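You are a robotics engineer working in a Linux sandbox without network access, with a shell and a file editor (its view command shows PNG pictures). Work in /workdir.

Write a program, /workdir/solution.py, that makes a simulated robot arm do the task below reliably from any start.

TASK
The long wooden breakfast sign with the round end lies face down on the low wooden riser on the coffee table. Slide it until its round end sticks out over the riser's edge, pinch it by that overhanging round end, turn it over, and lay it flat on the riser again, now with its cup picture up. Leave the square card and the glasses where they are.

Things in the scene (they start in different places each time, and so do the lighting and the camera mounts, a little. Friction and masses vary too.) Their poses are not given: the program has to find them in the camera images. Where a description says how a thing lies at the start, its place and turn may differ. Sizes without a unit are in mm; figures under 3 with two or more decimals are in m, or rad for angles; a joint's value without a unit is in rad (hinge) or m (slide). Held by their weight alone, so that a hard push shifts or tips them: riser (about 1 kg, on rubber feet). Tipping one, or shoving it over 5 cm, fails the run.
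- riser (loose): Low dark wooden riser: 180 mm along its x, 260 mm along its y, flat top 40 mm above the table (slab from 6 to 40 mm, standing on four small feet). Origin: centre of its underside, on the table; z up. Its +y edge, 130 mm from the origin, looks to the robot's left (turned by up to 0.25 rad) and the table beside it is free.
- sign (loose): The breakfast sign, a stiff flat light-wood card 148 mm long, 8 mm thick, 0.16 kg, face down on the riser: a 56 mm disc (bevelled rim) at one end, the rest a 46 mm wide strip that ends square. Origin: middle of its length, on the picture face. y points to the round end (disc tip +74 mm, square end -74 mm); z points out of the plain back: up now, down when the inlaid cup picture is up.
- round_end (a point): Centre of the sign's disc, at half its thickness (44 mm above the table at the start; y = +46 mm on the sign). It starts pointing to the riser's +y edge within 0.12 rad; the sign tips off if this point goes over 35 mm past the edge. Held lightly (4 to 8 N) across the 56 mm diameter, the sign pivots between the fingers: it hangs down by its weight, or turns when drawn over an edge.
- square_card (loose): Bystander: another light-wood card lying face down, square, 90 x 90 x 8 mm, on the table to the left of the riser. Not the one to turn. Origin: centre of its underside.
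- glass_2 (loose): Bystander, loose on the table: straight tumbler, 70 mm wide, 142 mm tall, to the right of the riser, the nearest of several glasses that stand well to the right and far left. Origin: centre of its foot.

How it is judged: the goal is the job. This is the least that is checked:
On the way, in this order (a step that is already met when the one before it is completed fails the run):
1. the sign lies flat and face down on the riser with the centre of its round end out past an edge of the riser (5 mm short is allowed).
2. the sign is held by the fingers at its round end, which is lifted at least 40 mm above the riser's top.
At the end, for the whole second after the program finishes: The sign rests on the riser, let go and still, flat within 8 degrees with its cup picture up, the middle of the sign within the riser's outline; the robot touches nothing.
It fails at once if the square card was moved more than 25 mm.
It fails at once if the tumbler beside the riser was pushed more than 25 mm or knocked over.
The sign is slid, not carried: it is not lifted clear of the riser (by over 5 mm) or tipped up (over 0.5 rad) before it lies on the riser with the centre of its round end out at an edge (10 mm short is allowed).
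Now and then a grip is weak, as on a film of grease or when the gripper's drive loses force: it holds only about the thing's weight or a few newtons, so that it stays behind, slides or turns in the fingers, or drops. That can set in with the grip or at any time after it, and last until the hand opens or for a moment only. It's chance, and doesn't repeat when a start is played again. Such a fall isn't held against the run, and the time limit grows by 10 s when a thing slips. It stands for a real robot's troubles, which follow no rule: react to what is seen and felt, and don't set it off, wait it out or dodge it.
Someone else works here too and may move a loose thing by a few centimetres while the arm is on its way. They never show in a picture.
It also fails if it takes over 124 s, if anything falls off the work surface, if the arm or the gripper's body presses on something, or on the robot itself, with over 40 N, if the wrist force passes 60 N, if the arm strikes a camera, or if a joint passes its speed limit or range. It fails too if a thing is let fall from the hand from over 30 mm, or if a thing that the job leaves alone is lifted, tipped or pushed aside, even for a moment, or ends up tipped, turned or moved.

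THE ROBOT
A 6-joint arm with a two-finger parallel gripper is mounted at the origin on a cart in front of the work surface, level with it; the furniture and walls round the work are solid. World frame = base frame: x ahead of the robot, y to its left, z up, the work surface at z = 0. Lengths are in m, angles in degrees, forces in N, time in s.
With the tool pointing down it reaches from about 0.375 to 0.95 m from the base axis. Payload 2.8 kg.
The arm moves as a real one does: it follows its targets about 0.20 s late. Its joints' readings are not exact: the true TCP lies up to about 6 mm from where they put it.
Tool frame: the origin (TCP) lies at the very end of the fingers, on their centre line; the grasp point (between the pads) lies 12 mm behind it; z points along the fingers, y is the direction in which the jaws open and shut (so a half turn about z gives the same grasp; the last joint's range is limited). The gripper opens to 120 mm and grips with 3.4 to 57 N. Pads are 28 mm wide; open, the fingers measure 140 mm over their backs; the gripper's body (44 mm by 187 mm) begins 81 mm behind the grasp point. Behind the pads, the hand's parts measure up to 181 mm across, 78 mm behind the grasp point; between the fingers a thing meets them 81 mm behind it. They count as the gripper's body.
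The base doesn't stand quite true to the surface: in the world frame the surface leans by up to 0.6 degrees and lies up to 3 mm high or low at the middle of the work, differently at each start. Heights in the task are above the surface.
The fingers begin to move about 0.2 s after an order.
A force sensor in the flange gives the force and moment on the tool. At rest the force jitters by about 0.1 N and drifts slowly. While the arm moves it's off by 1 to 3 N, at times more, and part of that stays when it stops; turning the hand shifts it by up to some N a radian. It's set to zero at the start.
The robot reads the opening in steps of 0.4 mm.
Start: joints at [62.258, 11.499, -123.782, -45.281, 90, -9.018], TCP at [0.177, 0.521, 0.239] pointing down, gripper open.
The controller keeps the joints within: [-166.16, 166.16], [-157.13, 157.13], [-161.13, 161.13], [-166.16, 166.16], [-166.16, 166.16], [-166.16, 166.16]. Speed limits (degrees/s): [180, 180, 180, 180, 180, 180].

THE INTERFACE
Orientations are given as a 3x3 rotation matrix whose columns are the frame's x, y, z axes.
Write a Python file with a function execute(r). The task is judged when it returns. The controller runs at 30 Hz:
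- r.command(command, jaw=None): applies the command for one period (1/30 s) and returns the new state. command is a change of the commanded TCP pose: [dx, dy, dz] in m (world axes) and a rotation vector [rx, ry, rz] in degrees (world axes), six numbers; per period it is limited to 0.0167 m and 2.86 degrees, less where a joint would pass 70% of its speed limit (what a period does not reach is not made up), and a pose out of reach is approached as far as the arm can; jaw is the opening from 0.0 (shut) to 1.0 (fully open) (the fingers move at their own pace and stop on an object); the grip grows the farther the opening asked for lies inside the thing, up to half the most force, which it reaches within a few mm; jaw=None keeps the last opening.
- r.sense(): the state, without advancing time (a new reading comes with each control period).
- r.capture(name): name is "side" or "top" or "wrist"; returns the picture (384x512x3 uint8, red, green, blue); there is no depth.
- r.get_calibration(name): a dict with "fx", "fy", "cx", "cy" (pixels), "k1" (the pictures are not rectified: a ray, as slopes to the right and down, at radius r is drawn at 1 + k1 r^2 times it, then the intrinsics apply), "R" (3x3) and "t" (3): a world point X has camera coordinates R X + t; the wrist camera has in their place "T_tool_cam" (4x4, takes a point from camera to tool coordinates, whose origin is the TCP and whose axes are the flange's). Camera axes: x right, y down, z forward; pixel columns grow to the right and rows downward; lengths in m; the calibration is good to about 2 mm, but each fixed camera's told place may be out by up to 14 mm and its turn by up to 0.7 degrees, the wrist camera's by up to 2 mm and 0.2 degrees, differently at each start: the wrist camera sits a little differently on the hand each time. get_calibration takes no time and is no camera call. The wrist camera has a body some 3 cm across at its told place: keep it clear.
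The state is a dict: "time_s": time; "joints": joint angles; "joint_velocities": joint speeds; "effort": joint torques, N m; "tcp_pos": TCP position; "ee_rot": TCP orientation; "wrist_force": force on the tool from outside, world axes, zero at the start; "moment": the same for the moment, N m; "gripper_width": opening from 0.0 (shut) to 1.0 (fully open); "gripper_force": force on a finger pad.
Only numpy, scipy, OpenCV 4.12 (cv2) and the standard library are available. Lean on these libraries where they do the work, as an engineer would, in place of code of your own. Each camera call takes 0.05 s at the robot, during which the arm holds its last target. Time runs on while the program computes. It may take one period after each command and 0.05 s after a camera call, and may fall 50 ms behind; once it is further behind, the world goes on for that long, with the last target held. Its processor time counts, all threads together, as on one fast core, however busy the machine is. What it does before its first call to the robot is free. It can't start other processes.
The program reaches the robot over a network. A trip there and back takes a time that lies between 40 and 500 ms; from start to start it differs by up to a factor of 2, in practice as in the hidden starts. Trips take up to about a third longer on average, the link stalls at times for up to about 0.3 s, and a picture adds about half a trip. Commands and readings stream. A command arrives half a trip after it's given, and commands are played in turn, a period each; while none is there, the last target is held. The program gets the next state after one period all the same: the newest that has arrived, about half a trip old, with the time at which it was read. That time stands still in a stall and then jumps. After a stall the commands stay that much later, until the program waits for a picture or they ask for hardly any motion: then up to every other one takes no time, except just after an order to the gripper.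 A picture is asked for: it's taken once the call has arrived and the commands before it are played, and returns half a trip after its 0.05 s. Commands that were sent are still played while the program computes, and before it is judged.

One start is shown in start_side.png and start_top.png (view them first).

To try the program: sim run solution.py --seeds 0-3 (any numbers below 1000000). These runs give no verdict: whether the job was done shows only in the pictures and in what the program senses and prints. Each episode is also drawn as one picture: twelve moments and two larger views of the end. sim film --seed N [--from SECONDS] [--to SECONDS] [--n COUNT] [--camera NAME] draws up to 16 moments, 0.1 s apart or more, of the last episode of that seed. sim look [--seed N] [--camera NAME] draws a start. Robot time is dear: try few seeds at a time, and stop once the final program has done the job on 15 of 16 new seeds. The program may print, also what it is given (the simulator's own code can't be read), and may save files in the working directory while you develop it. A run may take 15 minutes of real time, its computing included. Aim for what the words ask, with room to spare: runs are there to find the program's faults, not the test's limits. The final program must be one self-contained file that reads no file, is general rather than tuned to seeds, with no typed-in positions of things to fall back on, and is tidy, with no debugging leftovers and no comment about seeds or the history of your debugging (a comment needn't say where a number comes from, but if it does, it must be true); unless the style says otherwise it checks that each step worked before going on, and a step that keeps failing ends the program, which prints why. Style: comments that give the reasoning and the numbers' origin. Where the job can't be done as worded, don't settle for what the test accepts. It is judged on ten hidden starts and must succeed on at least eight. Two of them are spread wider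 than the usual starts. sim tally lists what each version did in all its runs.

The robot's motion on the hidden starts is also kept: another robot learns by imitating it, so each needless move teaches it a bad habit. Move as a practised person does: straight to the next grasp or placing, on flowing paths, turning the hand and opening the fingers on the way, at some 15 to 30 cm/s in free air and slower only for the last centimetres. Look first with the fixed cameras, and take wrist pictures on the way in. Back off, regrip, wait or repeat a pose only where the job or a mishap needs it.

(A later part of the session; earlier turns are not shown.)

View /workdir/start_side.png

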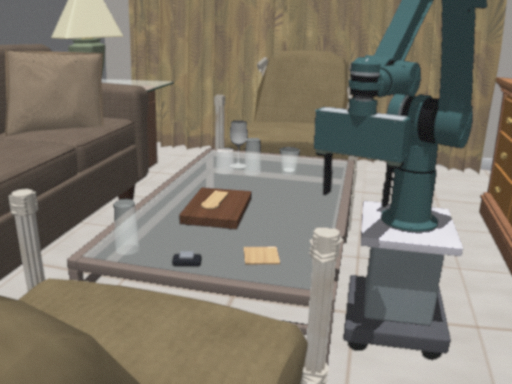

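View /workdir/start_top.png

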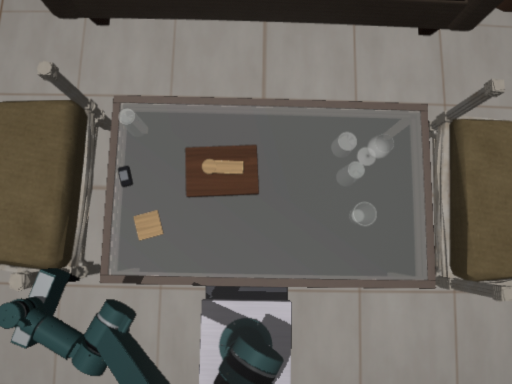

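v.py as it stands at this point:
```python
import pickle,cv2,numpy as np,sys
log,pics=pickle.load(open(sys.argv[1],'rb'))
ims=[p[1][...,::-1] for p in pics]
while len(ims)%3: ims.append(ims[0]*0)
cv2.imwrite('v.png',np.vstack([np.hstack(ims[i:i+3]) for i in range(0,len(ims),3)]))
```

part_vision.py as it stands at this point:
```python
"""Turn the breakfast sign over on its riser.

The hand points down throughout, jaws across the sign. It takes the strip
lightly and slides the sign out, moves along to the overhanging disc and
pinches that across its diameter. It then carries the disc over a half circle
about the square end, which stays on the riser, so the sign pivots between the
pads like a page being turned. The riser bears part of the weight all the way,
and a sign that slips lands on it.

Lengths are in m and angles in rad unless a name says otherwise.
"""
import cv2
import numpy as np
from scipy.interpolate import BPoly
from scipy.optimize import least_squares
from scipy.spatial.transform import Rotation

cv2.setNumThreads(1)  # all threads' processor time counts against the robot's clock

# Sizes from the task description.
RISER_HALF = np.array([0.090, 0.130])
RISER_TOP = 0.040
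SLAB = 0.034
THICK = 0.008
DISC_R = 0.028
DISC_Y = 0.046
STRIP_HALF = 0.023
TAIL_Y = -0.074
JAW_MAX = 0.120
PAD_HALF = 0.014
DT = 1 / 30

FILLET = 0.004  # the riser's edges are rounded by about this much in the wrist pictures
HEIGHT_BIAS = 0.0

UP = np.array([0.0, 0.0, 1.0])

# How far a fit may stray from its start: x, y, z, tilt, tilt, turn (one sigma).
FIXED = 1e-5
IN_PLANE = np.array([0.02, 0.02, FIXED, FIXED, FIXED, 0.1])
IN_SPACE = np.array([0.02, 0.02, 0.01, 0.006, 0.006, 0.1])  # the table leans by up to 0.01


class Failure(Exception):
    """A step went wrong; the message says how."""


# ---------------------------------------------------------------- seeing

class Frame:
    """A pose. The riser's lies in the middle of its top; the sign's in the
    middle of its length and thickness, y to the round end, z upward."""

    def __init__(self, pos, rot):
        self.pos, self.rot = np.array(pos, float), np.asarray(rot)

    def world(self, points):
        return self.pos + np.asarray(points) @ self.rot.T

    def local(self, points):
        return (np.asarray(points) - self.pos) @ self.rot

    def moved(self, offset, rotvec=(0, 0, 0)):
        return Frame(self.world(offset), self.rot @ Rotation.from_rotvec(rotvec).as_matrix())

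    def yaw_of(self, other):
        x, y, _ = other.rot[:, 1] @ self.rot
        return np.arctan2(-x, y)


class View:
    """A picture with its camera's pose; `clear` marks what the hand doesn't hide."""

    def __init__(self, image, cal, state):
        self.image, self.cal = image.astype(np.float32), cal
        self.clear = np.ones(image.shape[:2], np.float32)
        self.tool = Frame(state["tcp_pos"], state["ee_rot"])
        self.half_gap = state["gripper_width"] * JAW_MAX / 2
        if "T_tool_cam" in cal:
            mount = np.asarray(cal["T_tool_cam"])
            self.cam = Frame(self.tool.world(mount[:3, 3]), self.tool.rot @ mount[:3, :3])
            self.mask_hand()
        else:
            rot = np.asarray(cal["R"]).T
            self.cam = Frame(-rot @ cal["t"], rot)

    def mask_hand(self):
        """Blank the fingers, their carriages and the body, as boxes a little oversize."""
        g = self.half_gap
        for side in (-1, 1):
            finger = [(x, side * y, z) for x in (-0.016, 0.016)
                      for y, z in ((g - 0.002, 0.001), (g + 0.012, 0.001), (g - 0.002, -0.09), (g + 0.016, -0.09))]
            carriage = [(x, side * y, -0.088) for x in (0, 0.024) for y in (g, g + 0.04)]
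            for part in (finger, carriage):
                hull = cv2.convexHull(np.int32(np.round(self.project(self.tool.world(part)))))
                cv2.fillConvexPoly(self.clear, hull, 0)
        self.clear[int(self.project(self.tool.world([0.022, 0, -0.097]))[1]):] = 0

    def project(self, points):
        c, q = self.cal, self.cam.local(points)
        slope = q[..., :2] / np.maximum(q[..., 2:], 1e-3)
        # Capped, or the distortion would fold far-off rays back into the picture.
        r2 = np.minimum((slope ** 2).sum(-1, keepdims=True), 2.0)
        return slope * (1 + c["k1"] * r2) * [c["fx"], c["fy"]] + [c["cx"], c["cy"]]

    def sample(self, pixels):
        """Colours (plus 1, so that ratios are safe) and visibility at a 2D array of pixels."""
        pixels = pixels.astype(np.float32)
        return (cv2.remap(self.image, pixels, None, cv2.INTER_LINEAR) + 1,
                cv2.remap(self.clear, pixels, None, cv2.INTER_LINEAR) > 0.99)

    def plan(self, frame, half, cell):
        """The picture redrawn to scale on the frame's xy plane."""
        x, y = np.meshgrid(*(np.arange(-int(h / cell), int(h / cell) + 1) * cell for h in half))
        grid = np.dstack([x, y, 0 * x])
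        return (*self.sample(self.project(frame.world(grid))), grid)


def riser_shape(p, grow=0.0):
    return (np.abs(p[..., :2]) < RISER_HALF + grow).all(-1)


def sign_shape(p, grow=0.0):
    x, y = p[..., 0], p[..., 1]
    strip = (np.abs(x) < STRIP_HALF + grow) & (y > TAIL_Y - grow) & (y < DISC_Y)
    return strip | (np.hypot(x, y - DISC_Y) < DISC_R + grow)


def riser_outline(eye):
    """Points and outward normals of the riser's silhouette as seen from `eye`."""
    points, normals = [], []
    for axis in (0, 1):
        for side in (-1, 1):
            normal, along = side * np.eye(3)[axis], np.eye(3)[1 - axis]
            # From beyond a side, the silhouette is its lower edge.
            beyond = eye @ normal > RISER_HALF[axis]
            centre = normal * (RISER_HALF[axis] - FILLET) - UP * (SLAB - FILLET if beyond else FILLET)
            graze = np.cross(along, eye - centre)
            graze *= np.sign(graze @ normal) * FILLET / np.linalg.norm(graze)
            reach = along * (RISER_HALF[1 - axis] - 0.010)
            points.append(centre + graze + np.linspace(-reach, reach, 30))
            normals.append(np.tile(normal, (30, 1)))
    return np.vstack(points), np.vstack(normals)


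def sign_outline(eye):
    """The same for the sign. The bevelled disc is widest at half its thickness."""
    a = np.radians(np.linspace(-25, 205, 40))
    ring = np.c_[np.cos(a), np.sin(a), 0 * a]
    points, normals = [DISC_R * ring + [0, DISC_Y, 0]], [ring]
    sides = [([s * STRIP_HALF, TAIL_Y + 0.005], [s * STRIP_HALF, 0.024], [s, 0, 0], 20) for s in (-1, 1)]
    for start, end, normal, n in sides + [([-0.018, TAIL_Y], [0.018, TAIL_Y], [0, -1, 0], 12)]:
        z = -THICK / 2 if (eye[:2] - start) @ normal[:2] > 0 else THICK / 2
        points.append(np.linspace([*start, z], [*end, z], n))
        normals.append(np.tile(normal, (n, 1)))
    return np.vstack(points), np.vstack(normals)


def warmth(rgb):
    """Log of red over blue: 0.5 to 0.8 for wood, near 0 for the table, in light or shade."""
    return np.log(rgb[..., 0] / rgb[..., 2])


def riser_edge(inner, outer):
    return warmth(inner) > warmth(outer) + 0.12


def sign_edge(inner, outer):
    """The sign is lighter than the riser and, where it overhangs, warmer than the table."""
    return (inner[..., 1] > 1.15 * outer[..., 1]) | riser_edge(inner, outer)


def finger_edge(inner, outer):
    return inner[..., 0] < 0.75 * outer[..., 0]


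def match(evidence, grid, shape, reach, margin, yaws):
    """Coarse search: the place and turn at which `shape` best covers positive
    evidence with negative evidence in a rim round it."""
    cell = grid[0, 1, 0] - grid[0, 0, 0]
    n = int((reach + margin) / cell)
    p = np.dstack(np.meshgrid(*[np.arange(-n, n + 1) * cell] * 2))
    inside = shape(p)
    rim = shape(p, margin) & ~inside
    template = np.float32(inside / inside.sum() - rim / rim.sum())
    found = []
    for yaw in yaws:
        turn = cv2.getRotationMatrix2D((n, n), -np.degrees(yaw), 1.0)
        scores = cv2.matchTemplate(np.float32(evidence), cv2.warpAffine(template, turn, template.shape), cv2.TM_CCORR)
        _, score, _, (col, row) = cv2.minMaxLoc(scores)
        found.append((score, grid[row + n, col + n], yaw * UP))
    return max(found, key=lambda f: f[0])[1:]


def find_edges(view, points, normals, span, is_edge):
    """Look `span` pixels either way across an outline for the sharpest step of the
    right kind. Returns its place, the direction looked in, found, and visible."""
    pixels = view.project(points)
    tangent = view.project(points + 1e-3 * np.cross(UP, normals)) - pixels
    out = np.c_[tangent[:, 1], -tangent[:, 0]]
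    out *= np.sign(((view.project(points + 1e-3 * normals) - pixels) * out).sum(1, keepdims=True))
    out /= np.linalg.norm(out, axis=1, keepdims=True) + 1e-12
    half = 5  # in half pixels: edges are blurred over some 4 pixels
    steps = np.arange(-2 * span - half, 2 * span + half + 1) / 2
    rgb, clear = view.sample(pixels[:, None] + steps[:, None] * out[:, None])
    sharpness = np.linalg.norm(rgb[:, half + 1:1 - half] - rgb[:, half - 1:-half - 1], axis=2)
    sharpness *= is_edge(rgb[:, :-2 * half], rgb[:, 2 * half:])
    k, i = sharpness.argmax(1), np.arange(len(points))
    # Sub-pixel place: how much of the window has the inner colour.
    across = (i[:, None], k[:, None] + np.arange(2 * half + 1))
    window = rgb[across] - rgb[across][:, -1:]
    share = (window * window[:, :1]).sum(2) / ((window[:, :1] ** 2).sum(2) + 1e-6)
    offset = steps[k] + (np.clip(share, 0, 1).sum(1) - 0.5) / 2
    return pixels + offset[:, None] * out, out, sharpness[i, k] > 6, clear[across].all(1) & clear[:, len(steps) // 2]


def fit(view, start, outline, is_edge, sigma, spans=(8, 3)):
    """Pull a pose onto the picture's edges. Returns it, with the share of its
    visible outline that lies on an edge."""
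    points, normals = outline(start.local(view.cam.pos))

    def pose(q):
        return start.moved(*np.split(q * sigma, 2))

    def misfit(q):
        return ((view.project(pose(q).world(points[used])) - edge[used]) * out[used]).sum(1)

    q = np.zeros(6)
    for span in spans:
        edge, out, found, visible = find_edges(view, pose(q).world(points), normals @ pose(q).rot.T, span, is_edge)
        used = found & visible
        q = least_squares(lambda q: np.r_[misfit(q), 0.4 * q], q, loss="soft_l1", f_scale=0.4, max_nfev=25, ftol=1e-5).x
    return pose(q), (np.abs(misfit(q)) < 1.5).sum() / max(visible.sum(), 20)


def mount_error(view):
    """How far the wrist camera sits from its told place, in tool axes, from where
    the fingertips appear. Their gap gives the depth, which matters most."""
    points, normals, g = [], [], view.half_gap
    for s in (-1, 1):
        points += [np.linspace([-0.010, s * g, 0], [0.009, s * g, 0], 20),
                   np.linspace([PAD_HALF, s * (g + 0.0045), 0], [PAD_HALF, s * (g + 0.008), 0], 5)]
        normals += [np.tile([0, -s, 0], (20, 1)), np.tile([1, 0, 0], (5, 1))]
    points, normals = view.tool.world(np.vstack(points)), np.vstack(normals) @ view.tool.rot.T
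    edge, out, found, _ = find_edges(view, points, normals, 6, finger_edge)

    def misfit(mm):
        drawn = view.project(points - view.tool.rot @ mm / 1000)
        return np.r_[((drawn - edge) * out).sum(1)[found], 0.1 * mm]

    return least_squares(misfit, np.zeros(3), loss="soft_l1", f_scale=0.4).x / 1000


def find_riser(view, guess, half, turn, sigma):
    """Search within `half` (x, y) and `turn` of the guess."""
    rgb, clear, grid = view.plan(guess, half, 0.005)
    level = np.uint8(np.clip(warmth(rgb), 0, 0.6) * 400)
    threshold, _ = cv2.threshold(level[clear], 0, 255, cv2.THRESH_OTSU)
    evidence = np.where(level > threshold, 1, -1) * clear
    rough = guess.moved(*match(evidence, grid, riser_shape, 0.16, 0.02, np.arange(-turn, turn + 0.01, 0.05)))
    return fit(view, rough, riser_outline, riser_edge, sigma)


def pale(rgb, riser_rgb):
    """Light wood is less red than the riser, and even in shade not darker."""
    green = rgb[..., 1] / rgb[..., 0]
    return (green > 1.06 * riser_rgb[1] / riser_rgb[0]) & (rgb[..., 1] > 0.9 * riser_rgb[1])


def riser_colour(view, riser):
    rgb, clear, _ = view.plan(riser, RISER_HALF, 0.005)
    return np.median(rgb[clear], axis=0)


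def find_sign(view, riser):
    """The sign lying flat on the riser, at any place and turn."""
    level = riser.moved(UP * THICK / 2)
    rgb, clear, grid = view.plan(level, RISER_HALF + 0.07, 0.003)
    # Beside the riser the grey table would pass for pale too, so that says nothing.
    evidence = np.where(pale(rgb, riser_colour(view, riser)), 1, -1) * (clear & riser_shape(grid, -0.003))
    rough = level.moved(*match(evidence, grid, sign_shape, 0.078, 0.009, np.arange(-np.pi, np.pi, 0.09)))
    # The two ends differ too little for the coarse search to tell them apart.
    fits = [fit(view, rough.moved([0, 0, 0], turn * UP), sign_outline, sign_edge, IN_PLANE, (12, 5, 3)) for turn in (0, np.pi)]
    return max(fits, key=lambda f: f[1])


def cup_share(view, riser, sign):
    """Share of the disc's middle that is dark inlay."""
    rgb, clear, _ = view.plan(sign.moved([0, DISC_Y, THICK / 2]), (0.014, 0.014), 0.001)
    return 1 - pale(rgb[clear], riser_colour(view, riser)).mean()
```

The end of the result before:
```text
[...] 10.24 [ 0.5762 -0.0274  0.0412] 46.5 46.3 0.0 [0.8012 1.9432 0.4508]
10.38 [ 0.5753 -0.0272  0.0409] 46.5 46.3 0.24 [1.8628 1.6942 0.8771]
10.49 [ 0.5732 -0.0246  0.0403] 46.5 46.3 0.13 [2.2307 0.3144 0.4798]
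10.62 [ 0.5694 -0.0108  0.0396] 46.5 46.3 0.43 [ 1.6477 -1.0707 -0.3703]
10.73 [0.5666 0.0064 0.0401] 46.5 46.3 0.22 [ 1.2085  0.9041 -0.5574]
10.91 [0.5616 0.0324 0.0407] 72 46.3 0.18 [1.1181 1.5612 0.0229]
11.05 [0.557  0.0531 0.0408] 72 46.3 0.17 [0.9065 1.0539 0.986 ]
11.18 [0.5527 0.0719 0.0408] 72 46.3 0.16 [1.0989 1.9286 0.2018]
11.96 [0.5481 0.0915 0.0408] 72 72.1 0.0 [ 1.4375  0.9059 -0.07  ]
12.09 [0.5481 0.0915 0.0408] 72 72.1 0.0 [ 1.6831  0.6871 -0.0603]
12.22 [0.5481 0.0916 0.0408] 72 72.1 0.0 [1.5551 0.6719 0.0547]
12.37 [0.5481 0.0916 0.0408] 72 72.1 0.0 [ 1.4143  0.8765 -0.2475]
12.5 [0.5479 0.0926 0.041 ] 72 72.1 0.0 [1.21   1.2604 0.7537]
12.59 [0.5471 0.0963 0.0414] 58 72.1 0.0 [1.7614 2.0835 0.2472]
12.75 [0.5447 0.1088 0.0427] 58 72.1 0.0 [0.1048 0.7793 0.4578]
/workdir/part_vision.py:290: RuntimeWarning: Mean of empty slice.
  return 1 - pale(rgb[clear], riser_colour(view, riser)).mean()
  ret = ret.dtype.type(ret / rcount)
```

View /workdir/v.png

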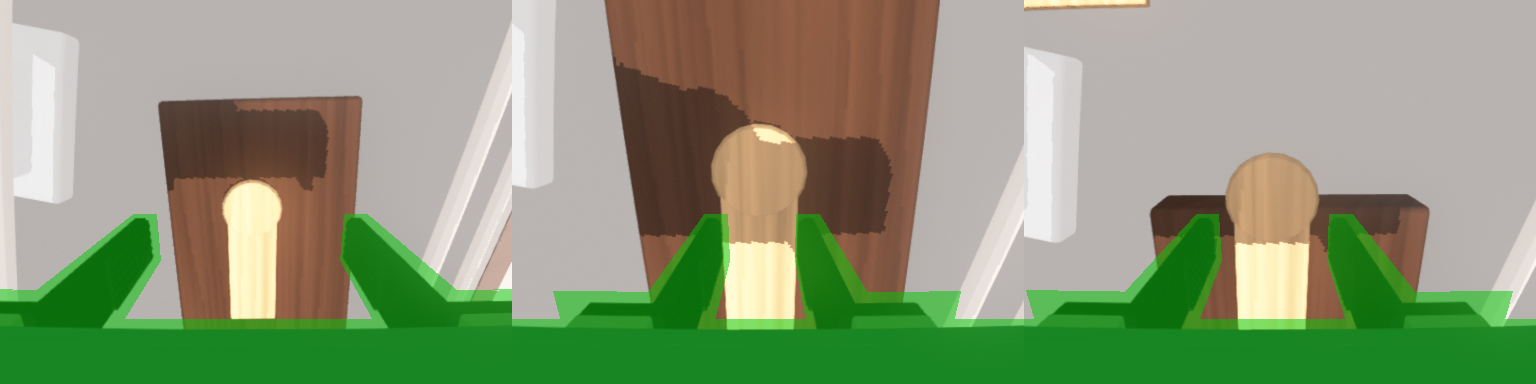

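```bash
cd /workdir; python3 - <<'E'
s=open('part_vision.py').read()
s=s.replace('''Returns it, with the share of its
    visible outline that lies on an edge."""''','''Returns it, with a score from 0 to 1
    for how much of its visible outline lies within a pixel of an edge."""''')
s=s.replace("(np.abs(misfit(q)) < 1.5).sum() / max(visible.sum(), 20)","np.exp(-misfit(q) ** 2 / 2).sum() / max(visible.sum(), 20)")
s=s.replace('''    fits = [fit(view, rough.moved([0, 0, 0], turn * UP), sign_outline, sign_edge, IN_PLANE, (12, 5, 3)) for turn in (0, np.pi)]
    return max(fits, key=lambda f: f[1])
''','''    return fit_sign(view, [rough, rough.moved([0, 0, 0], np.pi * UP)])


def fit_sign(view, starts):
    return max((fit(view, s, sign_outline, sign_edge, IN_PLANE, (10, 5, 3)) for s in starts), key=lambda f: f[1])
''')
s=s.replace("    return 1 - pale(rgb[clear], riser_colour(view, riser)).mean()","    return (~pale(rgb, riser_colour(view, riser)) & clear).mean()")
open('part_vision.py','w').write(s)
E
cat > part_ctl.py <<'E'


# ---------------------------------------------------------------- moving

def curve(*control):
    """Bezier curve as a dense polyline."""
    return BPoly(np.array(control)[:, None], [0, 1])(np.linspace(0, 1, 200))


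def hand_over(frame):
    """Hand pointing down on a frame, jaws along its x, camera on its +y side."""
    return frame.rot @ np.array([[0, 1, 0], [1, 0, 0], [0, 0, -1]])


class Arm:
    """Keeps count of the commanded pose, since commands are increments and readings are late."""

    def __init__(self, robot):
        self.robot = robot
        self.state = robot.sense()
        self.pos, self.rot = self.state["tcp_pos"], self.state["ee_rot"]
        self.jaw = JAW_MAX

    @property
    def gap(self):
        return self.state["gripper_width"] * JAW_MAX

    @property
    def grip(self):
        return self.state["gripper_force"]

    def step(self, pos, rot):
        turn = Rotation.from_matrix(rot @ self.rot.T).as_rotvec(degrees=True)
        self.state = self.robot.command(np.r_[pos - self.pos, turn], self.jaw / JAW_MAX)
        self.pos, self.rot = pos, rot

    def hold(self, seconds, until=lambda: False):
        for _ in range(round(seconds / DT)):
            if until():
                break
            self.step(self.pos, self.rot)
        return until()

    def follow(self, path, speed, rot=None, brake=ACCEL, stop=lambda: False):
        """Run along a polyline, turning to `rot` on the way. Returns what is left
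        of it if `stop` ends the move early, else None."""
        s = np.r_[0, np.cumsum(np.linalg.norm(np.diff(path, axis=0), axis=1) + 1e-9)]
        v = np.minimum(speed, np.sqrt(2 * np.minimum(ACCEL * s, brake * (s[-1] - s))))
        t = np.r_[0, np.cumsum(2 * np.diff(s) / (v[1:] + v[:-1]))]
        start = self.rot
        turn = np.zeros(3) if rot is None else Rotation.from_matrix(rot @ start.T).as_rotvec()
        periods = int(np.ceil(max(t[-1], np.linalg.norm(turn) / TURN_RATE) / DT))
        for u in np.arange(1, periods + 1) / periods:
            pos = np.array([np.interp(u * t[-1], t, axis) for axis in path.T])
            self.step(pos, Rotation.from_rotvec(turn * u * u * (3 - 2 * u)).as_matrix() @ start)
            if stop():
                return np.vstack([pos, path[t > u * t[-1]]])
        return None

    def view(self, camera):
        image = self.robot.capture(camera)
        self.state = self.robot.sense()
        return View(image, self.robot.get_calibration(camera), self.state)


# ---------------------------------------------------------------- the job

class Job:
    def __init__(self, robot):
        self.arm = Arm(robot)
        self.riser = self.sign = self.mount = None
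        self.cup_up = False

    @property
    def overhang(self):
        return self.riser.local(self.sign.world([0, DISC_Y, 0]))[1] - RISER_HALF[1]

    def survey(self):
        """Rough poses from the top camera, whose calibration can be 2 to 3 cm out."""
        view = self.arm.view("top")
        reach = Frame([0.62, 0, RISER_TOP], np.eye(3))  # the middle of what the arm can reach
        self.riser, score = find_riser(view, reach, (0.42, 0.60), 0.6, IN_PLANE)
        if score < MIN_SCORE:
            raise Failure("the top camera doesn't show the riser")

    def wrist_view(self):
        self.arm.hold(SETTLE)
        view = self.arm.view("wrist")
        if self.mount is None:
            self.mount = mount_error(view)
            print('mount',self.mount*1000)
            self.mount = np.zeros(3)
        view.cam.pos += view.tool.rot @ self.mount
        return view

    def look(self, rise):
        """Go where the wrist camera sees the whole riser and measure it and the sign."""
        arm, spot = self.arm, self.riser.world([0, 0.005, LOOK_HEIGHT])
        arm.follow(curve(arm.pos, arm.pos + rise * UP, spot), FREE_SPEED, hand_over(self.riser))
        view = self.wrist_view()
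        # At rest, the reading tells where the commanded pose really is.
        arm.pos, arm.rot = view.tool.pos, view.tool.rot
        riser, score = find_riser(view, self.riser, (0.27, 0.27), 0.3, IN_SPACE)
        if score < MIN_SCORE:
            raise Failure("the wrist camera doesn't show the riser")
        self.riser = riser
        self.sign, s2 = find_sign(view, riser)
        self.cup_up = cup_share(view, riser, self.sign) > 0.15
        print('look',arm.state['time_s'],riser.pos,riser.rot[:2,2],score,riser.local(self.sign.pos),riser.yaw_of(self.sign),s2,cup_share(view, riser, self.sign))
        if s2 < MIN_SCORE:
            raise Failure("the sign isn't lying flat on the riser")

    def descend(self):
        arm = self.arm
        grasp = self.sign.world([0, STRIP_GRASP, TIP_CLEARANCE - THICK / 2])
        arm.follow(curve(arm.pos, grasp + 0.05 * UP, grasp), 0.2, hand_over(self.sign), brake=0.2)

    def close(self, jaw):
        arm=self.arm
        arm.jaw=jaw
        arm.hold(2, lambda: arm.grip>2)

    def slide(self):
        arm = self.arm
        self.descend()
        self.close(0.0457)
        x = self.riser.local(self.sign.pos)[0]
        goal = self.riser.moved([x, RISER_HALF[1] + OVERHANG - DISC_Y, THICK / 2])
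        arm.follow(curve(arm.pos, goal.world([0, STRIP_GRASP, TIP_CLEARANCE - THICK / 2])), 0.15, hand_over(goal))
        view = self.wrist_view()
        self.riser, s1 = fit(view, self.riser, riser_outline, riser_edge, IN_PLANE, (40, 8, 3))
        self.sign, s2 = fit_sign(view, [goal.moved([0, y, 0]) for y in np.arange(-0.024, 0.03, 0.008)])
        print('slid',self.riser.pos,s1,goal.local(self.sign.pos),goal.yaw_of(self.sign),s2,self.overhang,arm.grip)

    def pinch(self):
        arm = self.arm
        arm.jaw = 0.072
        arm.hold(0.2)
        disc = self.sign.moved([0, DISC_Y, 0])
        above = disc.world(UP * 0.004)
        arm.follow(curve(arm.pos, above, above, disc.world(-UP * PINCH_DEPTH)), 0.1, brake=0.2)
        self.close(0.0555)

    def turn_over(self):
        arm = self.arm
        length = DISC_Y - TAIL_Y
        a = np.linspace(0, np.pi - np.arcsin((PINCH_DEPTH + TIP_CLEARANCE - THICK / 2) / length), 200)
        y = length * (np.cos(a) - 1) - THICK * np.clip((a - 1.3) / 0.5, 0, 1) + 0.025 * np.clip((a - 2.3) / 0.8, 0, 1) ** 2
        z = length * np.sin(a) - THICK / 2 * (1 - np.abs(np.cos(a)))
        arm.follow(arm.pos + np.c_[0 * y, y, z] @ self.sign.rot.T, 0.17, brake=0.15)
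        arm.hold(0.1)
        arm.jaw = 0.09
        arm.hold(0.3)

    def run(self):
        self.survey()
        self.look(0.0)
        self.slide()
        self.pinch()
        self.turn_over()
        self.look(0.06)
E
python3 - <<'E'
s=open('/workdir/part_vision.py').read()
s=s.replace("UP = np.array","""ACCEL = 0.6
TURN_RATE = 0.8
FREE_SPEED = 0.30
SETTLE = 0.3
LOOK_HEIGHT = 0.10
MIN_SCORE = 0.6
STRIP_GRASP = 0.014
TIP_CLEARANCE = 0.0055
OVERHANG = 0.022
PINCH_DEPTH = 0.006

UP = np.array""",1)
open('/workdir/part_vision.py','w').write(s)
E
cat > dev_log.py <<'E'

import pickle, os, time
np.set_printoptions(precision=4,suppress=True,linewidth=200)
class Rec:
    def __init__(s,r): s.r=r; s.log=[]; s.pics=[]; s.cmd=np.zeros(3)
    def sense(s): return s.r.sense()
    def get_calibration(s,n): return s.r.get_calibration(n)
    def command(s,c,j=None):
        st=s.r.command(c,j); s.cmd=s.cmd+c[:3]; s.log.append(dict(st,cmd=s.cmd,jaw=j)); return st
    def capture(s,n):
        im=s.r.capture(n); s.pics.append((n,im,s.r.get_calibration(n),s.r.sense())); return im
    def save(s):
        f='/workdir/d/r%d.pkl'%(time.time()*1000%1e9); pickle.dump((s.log,s.pics),open(f,'wb')); print(f)
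E
cat > dev_cal.py <<'E'
class Cal(Job):
    def descend(self):
        Job.descend(self); a=self.arm; a.hold(.7); f0=a.state['wrist_force'][2]; p=a.pos
        for i in range(130):
            a.step(a.pos-UP*.00006,a.rot)
            if a.state['wrist_force'][2]-f0>2.5: break
        tz=self.riser.local(a.state['tcp_pos'])[2]; print('TOUCH',tz*1000,i)
        a.follow(curve(a.pos,p+UP*(tz-.002)),.05); a.hold(.3)
    def close(self,jaw):
        a=self.arm
        for w in jaw+np.array([5,2.5,0,-2.5,-5,-7.5,-10,-15,-20])*1e-4:
            a.jaw=w; a.hold(1.1); print('%.2f %.2f %.2f'%(w*1000,a.gap*1000,a.grip))
            if a.grip>(6 if jaw<.05 else 4.5): break
def execute(r):
    r=Rec(r)
    try: Cal(r).run()
    finally: r.save()
E
cat part_vision.py part_ctl.py dev_log.py dev_cal.py > e3.py; sim run e3.py --seeds 2-3
```

```text
seed 2: ran (26.31 s, 0.26 s of it while the program computed)
  peaks (forces smoothed over 0.04 s; joint_speed as a share of its limit): {'wrist_N': 15.98, 'joint_speed': 0.23}
  printed:
    mount [-0.0513 -0.4154  1.8954]
    look 4.125 [ 0.591  -0.0622  0.0346] [ 0.0051 -0.0054] 0.9935522236023309 [0.0059 0.0004 0.004 ] -0.10595560409337355 0.8486605909389667 0.0
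    TOUCH 1.9525851891953296 75
    46.20 46.35 0.18
    45.95 45.97 0.87
    45.70 45.97 6.38
    slid [ 0.5905 -0.0623  0.0346] 0.681129218416337 [ 0.0009 -0.0006 -0.    ] -0.0028910022763955763 0.7092646854540555 0.021637152509833085 6.393293961882591
    56.00 56.06 0.06
    55.75 55.69 1.22
    55.50 55.69 3.59
    55.25 55.32 6.47
    look 24.7583 [ 0.5901 -0.0609  0.0352] [ 0.0052 -0.005 ] 0.9129007212062723 [ 0.0071 -0.1192  0.004 ] -0.007881168646909135 0.9469054740739761 0.0
    /workdir/d/r224940769.pkl
seed 3: ran (26.71 s, 0.23 s of it while the program computed)
  peaks (forces smoothed over 0.04 s; joint_speed as a share of its limit): {'wrist_N': 16.54, 'joint_speed': 0.27}
  printed:
    mount [-1.7126  0.0622  3.3388]
    look 3.7833 [0.576  0.0482 0.0352] [-0.0031  0.0015] 0.9921395507498829 [-0.0245 -0.0151  0.004 ] -0.07930568316387301 0.9100572583014584 0.0
    TOUCH 0.7536127476290624 95
    46.20 46.35 0.15
    45.95 45.97 1.07
    45.70 45.97 6.39
    slid [0.5765 0.0482 0.0352] 0.7134286131861042 [-0.0001 -0.0014 -0.    ] -0.0018794336897936816 0.7042376538564735 0.020637409192844514 6.396748647093773
    56.00 56.06 0.01
    55.75 55.69 1.22
    55.50 55.69 3.59
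    55.25 55.32 6.47
    look 25.175 [0.5757 0.0494 0.0363] [-0.0021  0.0039] 0.8969205374196517 [-0.0242 -0.1181  0.004 ] -0.0006638857806031451 0.9213490910388558 0.0
    /workdir/d/r224940929.pkl
seed 2 drawn, picture: /workdir/pics/film_5_2.png
seed 3 drawn, picture: /workdir/pics/film_5_3.png
2 run
```

View /workdir/pics/film_5_2.png

```bash
cd /workdir; cat > pl.py <<'E'
import pickle,numpy as np,sys
np.set_printoptions(precision=4,suppress=True,linewidth=200)
log,pics=pickle.load(open(sys.argv[1],'rb'))
for l in [l for l in log if float(sys.argv[2])<l['time_s']<float(sys.argv[3])][::int(sys.argv[4])]: print('%.2f'%l['time_s'],l['tcp_pos'],'%.2f %.1f %.2f'%(l['jaw']*120,l['gripper_width']*120,l['gripper_force']),l['wrist_force'].round(1))
E
python3 pl.py d/r224940769.pkl 19 24 3; python3 v.py d/r224940769.pkl; sim film --seed 2 --from 19.8 --to 23.5 --n 16
```

View /workdir/v.png

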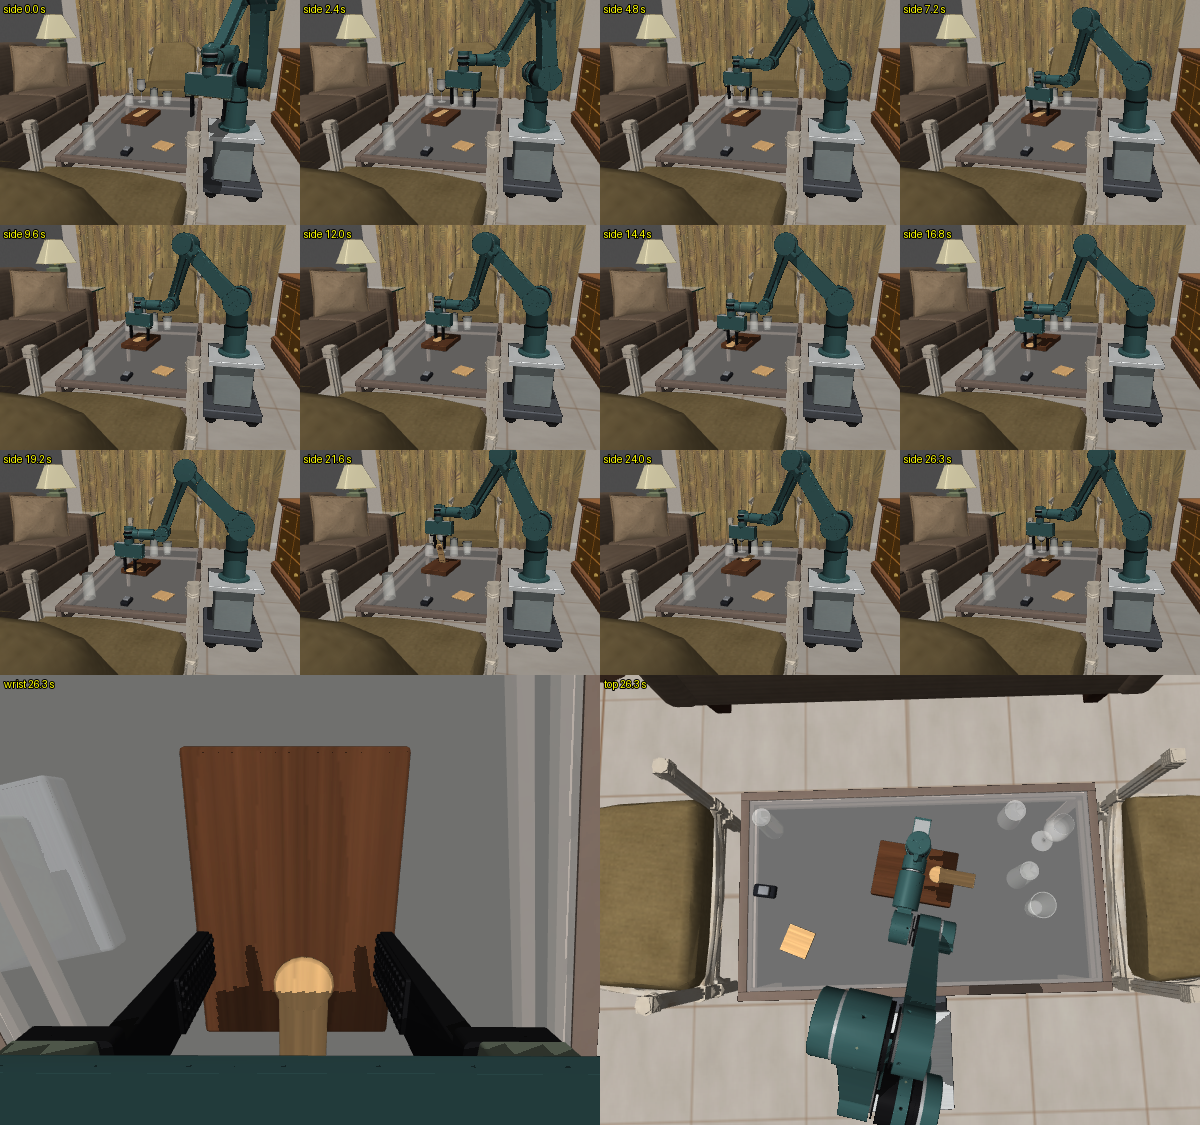

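```text
19.16 [0.6291 0.0842 0.033 ] 55.25 55.3 5.14 [-0.2  0.6 -0.2]
19.24 [0.6291 0.0842 0.033 ] 55.25 55.3 6.32 [-0.1  0.3  0.3]
19.35 [0.6291 0.0842 0.033 ] 55.25 55.3 6.46 [-0.1  0.3  0. ]
19.44 [0.6291 0.0842 0.033 ] 55.25 55.3 6.47 [ 0.3  0.2 -0.1]
19.56 [0.6291 0.0842 0.033 ] 55.25 55.3 6.47 [-0.1  0.6 -0.2]
19.66 [0.6291 0.0842 0.033 ] 55.25 55.3 6.47 [0.1 0.5 0. ]
19.76 [0.6291 0.0842 0.033 ] 55.25 55.3 6.47 [-0.   0.4  0.4]
19.86 [0.6291 0.0842 0.033 ] 55.25 55.3 6.47 [-0.1  0.3 -0.1]
19.96 [0.6291 0.0842 0.033 ] 55.25 55.3 6.47 [0.1 0.7 0. ]
20.07 [0.6291 0.0842 0.033 ] 55.25 55.3 6.47 [0.1 0.6 0.2]
20.16 [0.6291 0.0842 0.033 ] 55.25 55.3 6.47 [-0.1  0.5 -0.1]
20.23 [0.6291 0.0842 0.033 ] 55.25 55.3 6.47 [ 0.1  0.8 -0.1]
20.36 [0.629  0.084  0.0373] 55.25 55.3 6.47 [-0.9 -0.7 -3.5]
20.44 [0.6313 0.0841 0.0487] 55.25 55.3 6.47 [ 0.8  0.2 -1.1]
20.54 [0.6315 0.0833 0.0644] 55.25 55.3 6.47 [ 0.1  0.8 -2.4]
20.65 [0.6304 0.0777 0.0809] 55.25 55.3 6.47 [ 0.2  1.7 -1.5]
20.73 [0.6295 0.0722 0.0921] 55.25 55.3 6.47 [ 0.5  0.6 -1.5]
20.85 [0.6272 0.0604 0.1093] 55.25 55.3 6.47 [ 0.4 -0.1 -1.6]
20.96 [0.6247 0.0478 0.1223] 55.25 55.3 6.47 [ 1.1 -0.4 -1. ]
21.07 [0.6209 0.0326 0.1325] 55.25 55.3 6.47 [-0.   1.3 -0.5]
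21.15 [0.6174 0.0194 0.1383] 55.25 55.3 6.47 [-0.7 -0.7 -1.3]
21.25 [0.6135 0.0027 0.1436] 55.25 55.3 6.47 [-0.8  1.2 -1.6]
21.36 [ 0.6094 -0.0154  0.1468] 55.25 55.3 6.47 [-0.3  0.7 -0.8]
21.46 [ 0.6056 -0.0321  0.1478] 55.25 55.3 6.47 [-0.1 -0.5 -1. ]
21.55 [ 0.6016 -0.0471  0.1471] 55.25 55.3 6.47 [ 0.9  0.1 -1.9]
21.63 [ 0.5974 -0.0606  0.145 ] 55.25 55.3 6.47 [-1.  -0.1 -1.8]
21.77 [ 0.596  -0.0824  0.1454] 55.25 55.3 6.47 [ 0.6 -0.3  0.3]
21.83 [ 0.5953 -0.0919  0.1422] 55.25 55.3 6.46 [1.2 3.  6.2]
21.95 [ 0.5895 -0.1093  0.1296] 55.25 55.3 6.46 [ 0.4 -0.7 -0.5]
22.06 [ 0.5854 -0.122   0.1164] 55.25 55.3 6.47 [ 1.7 -0.7 -0.7]
22.15 [ 0.5838 -0.1306  0.106 ] 55.25 55.3 6.47 [-0.9 -0.7  0.6]
22.25 [ 0.5825 -0.1366  0.0952] 55.25 55.3 6.47 [-0.8 -1.5 -0.4]
22.36 [ 0.5819 -0.1403  0.0837] 55.25 55.3 6.47 [ 0.2 -0.8 -0.3]
22.46 [ 0.5813 -0.1414  0.0732] 55.25 55.3 6.47 [-0.4 -1.4 -0.1]
22.56 [ 0.5808 -0.1411  0.0638] 55.25 55.3 6.47 [ 0.1 -1.  -0.2]
22.66 [ 0.5801 -0.1409  0.0559] 55.25 55.3 6.47 [ 0.1 -0.5  0.1]
22.76 [ 0.5794 -0.1405  0.0494] 90.00 55.3 6.47 [-0.3 -1.   0.5]
22.86 [ 0.5791 -0.1393  0.0445] 90.00 55.3 6.47 [ 0.2 -0.8 -0. ]
22.94 [ 0.5795 -0.1377  0.0418] 90.00 55.3 6.46 [-0.2 -1.1 -0. ]
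23.05 [ 0.581  -0.1365  0.0405] 90.00 55.3 6.47 [-1.2 -0.9  0.5]
23.16 [ 0.5818 -0.1356  0.0399] 90.00 55.3 6.47 [-0.5 -1.   0.8]
23.24 [ 0.5823 -0.135   0.0398] 90.00 57.6 0.00 [-0.2  0.   0.5]
23.34 [ 0.5827 -0.1349  0.0399] 90.00 79.2 0.00 [-0.3 -0.   0.7]
23.43 [ 0.5826 -0.1348  0.0398] 90.00 88.6 0.00 [-0.4 -0.3  0.4]
23.55 [ 0.5827 -0.1348  0.0398] 90.00 89.7 0.00 [-0.4 -0.5  0.4]
23.64 [ 0.5826 -0.1345  0.0436] 90.00 90.1 0.00 [-0.3 -0.4 -1.4]
23.76 [ 0.5857 -0.133   0.0592] 90.00 90.1 0.00 [-0.5 -0.2 -0.1]
23.86 [ 0.5877 -0.127   0.0763] 90.00 90.1 0.00 [ 1.  -0.9  0.2]
23.96 [ 0.5899 -0.1149  0.0947] 90.00 90.1 0.00 [-0.7 -1.4 -0.1]
picture: /workdir/pics/part_0_2.png
```

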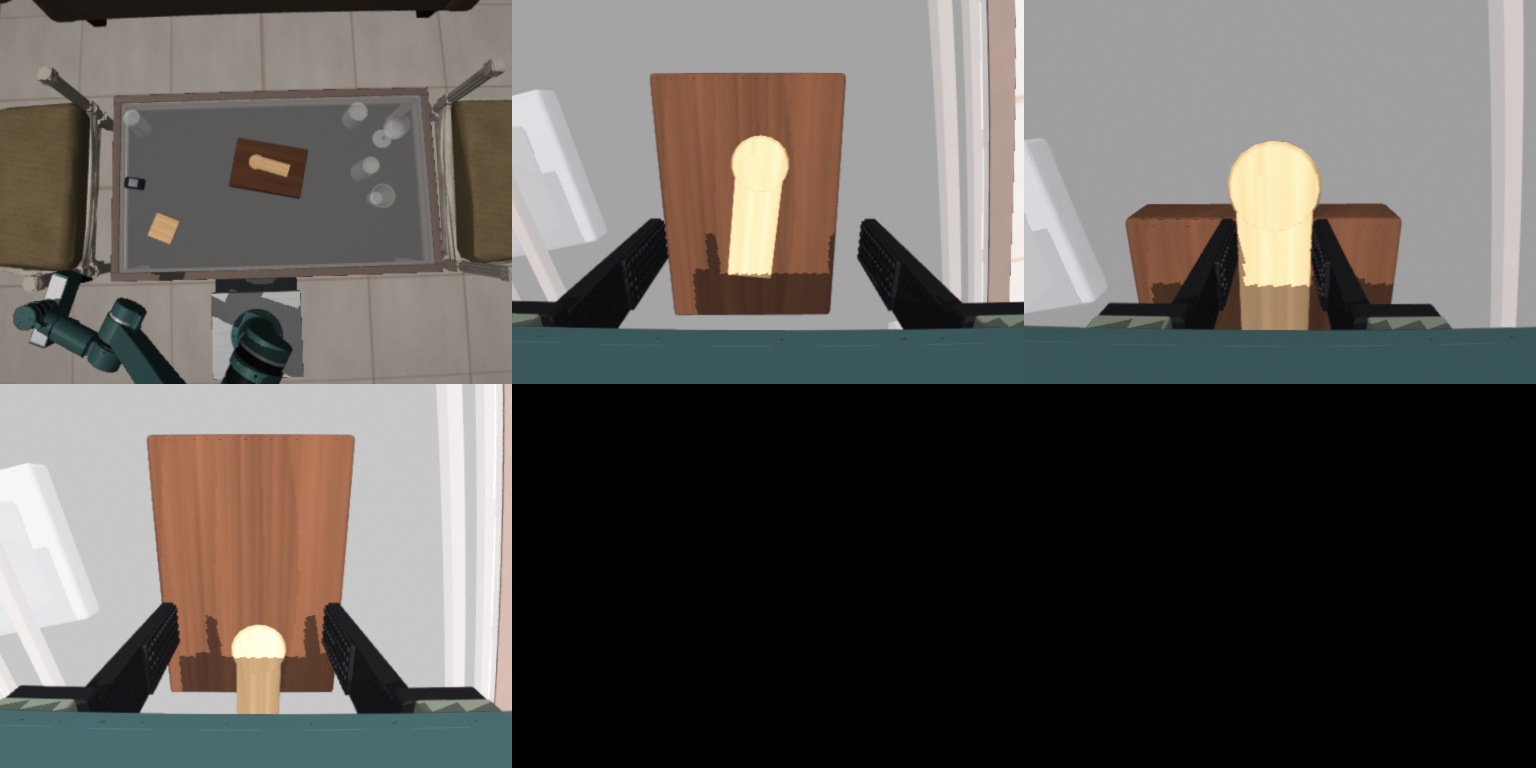

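```bash
cd /workdir; sim film --seed 2 --from 20.4 --to 22.2 --n 12 --camera wrist
```

View /workdir/pics/part_0_2.png

```text
picture: /workdir/pics/part_1_2.png
```

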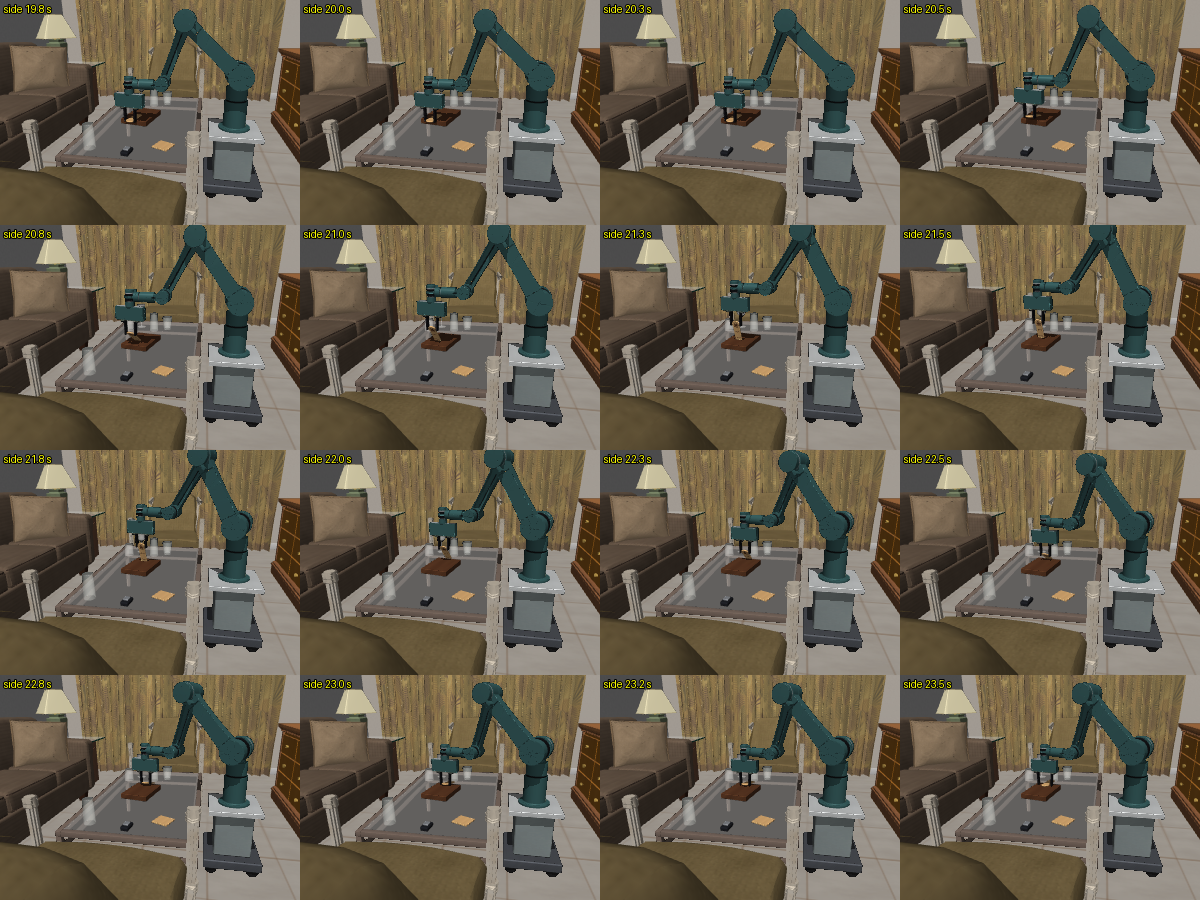

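View /workdir/pics/part_1_2.png

```bash
cd /workdir; python3 -c "
import pickle,numpy as np
np.set_printoptions(precision=3,suppress=True,linewidth=200)
for f in ('d/r224940769.pkl','d/r224940929.pkl'):
  log,pics=pickle.load(open(f,'rb'))
  i=[k for k,l in enumerate(log) if l['jaw']<.47][-1]
  for l in log[i-75:i+20:3]: print('%.2f'%l['time_s'],l['tcp_pos'],l['wrist_force'].round(1),l['moment'])
  print()
"
```

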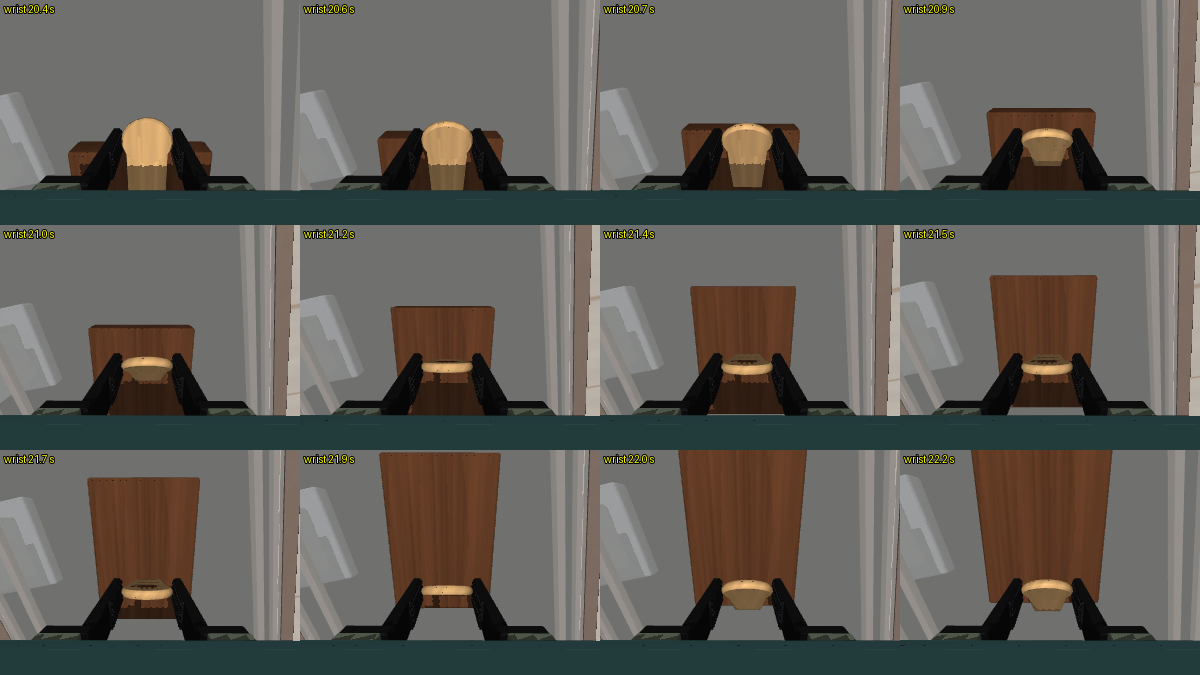

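```text
20.18 [0.629 0.084 0.033] [-0.5  0.7  0. ] [ 0.065 -0.005 -0.008]
20.29 [0.629 0.084 0.033] [-0.1 -0.5 -1.7] [-0.004 -0.052  0.006]
20.39 [0.63  0.084 0.041] [ 0.   0.2 -2.7] [ 0.018  0.02  -0.005]
20.47 [0.632 0.084 0.053] [ 0.7  0.1 -1.3] [-0.01  -0.021 -0.007]
20.59 [0.631 0.081 0.072] [ 0.1  0.5 -1.5] [ 0.019  0.023 -0.001]
20.68 [0.63  0.075 0.086] [ 0.8  0.9 -2.2] [0.045 0.03  0.001]
20.80 [0.628 0.066 0.103] [ 0.1  0.2 -1.1] [ 0.032  0.021 -0.009]
20.88 [0.626 0.057 0.113] [ 0.1  0.3 -1. ] [0.015 0.013 0.014]
21.00 [0.623 0.042 0.127] [ 0.9  0.9 -0.2] [ 0.045 -0.037  0.015]
21.09 [0.62  0.029 0.134] [ 0.7  0.9 -1.2] [0.039 0.009 0.012]
21.18 [0.616 0.014 0.14 ] [-0.7  0.4 -1.1] [0.034 0.007 0.008]
21.28 [ 0.612 -0.003  0.145] [-0.   1.1 -1.8] [ 0.024  0.003 -0.001]
21.39 [ 0.608 -0.021  0.147] [ 0.1  0.1 -1.8] [ 0.022  0.008 -0.01 ]
21.47 [ 0.605 -0.033  0.148] [-0.4 -0.2 -1.2] [-0.007 -0.006  0.007]
21.59 [ 0.6   -0.054  0.146] [-0.  -0.4 -1.4] [ 0.009 -0.011  0.019]
21.67 [ 0.596 -0.066  0.145] [-1.1  0.6 -1.4] [0.011 0.062 0.011]
21.80 [ 0.595 -0.088  0.144] [ 1.  -0.3 -0.6] [-0.023 -0.066  0.01 ]
21.89 [ 0.594 -0.101  0.138] [2.6 1.  4.9] [ 0.292 -0.188  0.013]
21.98 [ 0.588 -0.112  0.126] [-0.5 -1.1 -0.9] [-0.021  0.074  0.   ]
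22.07 [ 0.585 -0.124  0.115] [ 0.9 -0.4  0. ] [-0.071 -0.007  0.005]
22.18 [ 0.583 -0.133  0.102] [-0.3  0.2 -0.3] [-0.128  0.016  0.016]
22.28 [ 0.582 -0.138  0.092] [-0.  -0.8  0.2] [-0.141  0.031  0.011]
22.39 [ 0.582 -0.141  0.08 ] [ 0.6 -1.8  0.1] [-0.138  0.02  -0.008]
22.49 [ 0.581 -0.141  0.07 ] [-0.2 -0.6 -0.3] [-0.139  0.02  -0.002]
22.59 [ 0.581 -0.141  0.061] [-0.1 -1.3 -0.3] [-0.096  0.01  -0.01 ]
22.69 [ 0.58  -0.141  0.054] [ 0.6 -0.3  0.1] [-0.074 -0.018  0.008]
22.79 [ 0.579 -0.14   0.048] [-0.3 -0.9  0.8] [-0.103 -0.022  0.011]
22.89 [ 0.579 -0.139  0.043] [-0.6 -1.3  0.4] [-0.154  0.012 -0.002]
22.98 [ 0.58  -0.137  0.041] [-0.7 -0.5  0. ] [-0.115  0.096 -0.033]
23.08 [ 0.581 -0.136  0.04 ] [-0.4 -0.7  0.2] [-0.125  0.072 -0.008]
23.19 [ 0.582 -0.135  0.04 ] [-0.6 -1.1  0.4] [-0.116  0.081 -0.023]
23.29 [ 0.583 -0.135  0.04 ] [-0.3  0.   1.1] [ 0.021 -0.008 -0.001]

20.57 [0.546 0.197 0.033] [-1.1 -0.1  0.2] [-0.008  0.045  0.003]
20.68 [0.545 0.197 0.034] [-1.3 -0.2 -2. ] [-0.     0.014  0.021]
20.77 [0.547 0.198 0.043] [-1.1 -0.4 -3. ] [ 0.007  0.045 -0.007]
20.89 [0.548 0.198 0.059] [ 0.   0.4 -1.4] [0.066 0.027 0.009]
20.95 [0.548 0.196 0.067] [-0.1  0.3 -1.6] [ 0.028  0.053 -0.002]
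21.08 [0.548 0.188 0.087] [-1.3  0.1 -1.6] [ 0.026  0.034 -0.001]
21.18 [0.549 0.18  0.1  ] [ 0.4  0.8 -1.7] [ 0.031  0.037 -0.001]
21.28 [0.549 0.169 0.114] [-0.8  0.9 -1.1] [ 0.038  0.029 -0.002]
21.38 [0.55  0.158 0.125] [-0.8 -0.  -1.5] [0.026 0.019 0.002]
21.48 [0.55  0.142 0.135] [ 0.6  1.7 -1.7] [0.079 0.007 0.009]
21.59 [0.55  0.124 0.142] [-1.   0.4 -1.1] [ 0.037  0.011 -0.009]
21.68 [0.55  0.109 0.145] [-0.5  0.8 -0.9] [0.05  0.025 0.001]
21.77 [0.55  0.093 0.148] [ 0.3  1.1 -1.2] [0.004 0.003 0.003]
21.88 [0.551 0.074 0.149] [ 0.2  0.7 -1.7] [ 0.015 -0.     0.001]
21.98 [0.551 0.057 0.147] [-0.   0.5 -2.4] [ 0.03  -0.009  0.013]
22.08 [0.551 0.041 0.147] [-0.5  0.7 -2.7] [0.017 0.094 0.005]
22.18 [0.554 0.024 0.144] [-0.1 -0.3 -0.5] [ 0.007 -0.034 -0.003]
22.25 [0.554 0.015 0.14 ] [-0.2  1.5  1.4] [ 0.053 -0.023  0.004]
22.38 [ 0.554 -0.004  0.125] [-1.5  1.1 -1. ] [ 0.025  0.028 -0.001]
22.47 [ 0.554 -0.014  0.116] [-0.7 -0.2 -0.1] [-0.042 -0.015  0.003]
22.58 [ 0.554 -0.024  0.102] [-0. -1. -1.] [-0.125 -0.01   0.001]
22.67 [ 0.554 -0.029  0.092] [-0.1 -0.5  0.4] [-0.127 -0.004  0.003]
22.77 [ 0.553 -0.032  0.08 ] [ 0.2  0.5 -1.3] [-0.136 -0.008  0.006]
22.87 [ 0.553 -0.033  0.07 ] [-0.2 -0.5 -1. ] [-0.127 -0.014  0.008]
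22.97 [ 0.552 -0.033  0.061] [ 0.5 -0.4  0.3] [-0.082 -0.035 -0.001]
23.08 [ 0.552 -0.032  0.053] [-0.9  0.3 -0.5] [-0.032  0.043 -0.004]
23.18 [ 0.553 -0.032  0.049] [-0.6 -0.8 -0.2] [-0.14   0.093 -0.025]
23.27 [ 0.553 -0.03   0.045] [ 0.2 -0.8 -0.6] [-0.172  0.054 -0.018]
23.38 [ 0.554 -0.028  0.043] [-0.3 -1.2 -0.4] [-0.152  0.051 -0.003]
23.48 [ 0.554 -0.027  0.041] [-0.1 -0.2 -0.7] [-0.135  0.039 -0.002]
23.57 [ 0.554 -0.027  0.041] [-0.4 -0.4 -0.6] [-0.127  0.051  0.003]
23.68 [ 0.555 -0.026  0.041] [-0.2  0.8 -0. ] [ 0.036 -0.003  0.002]
```

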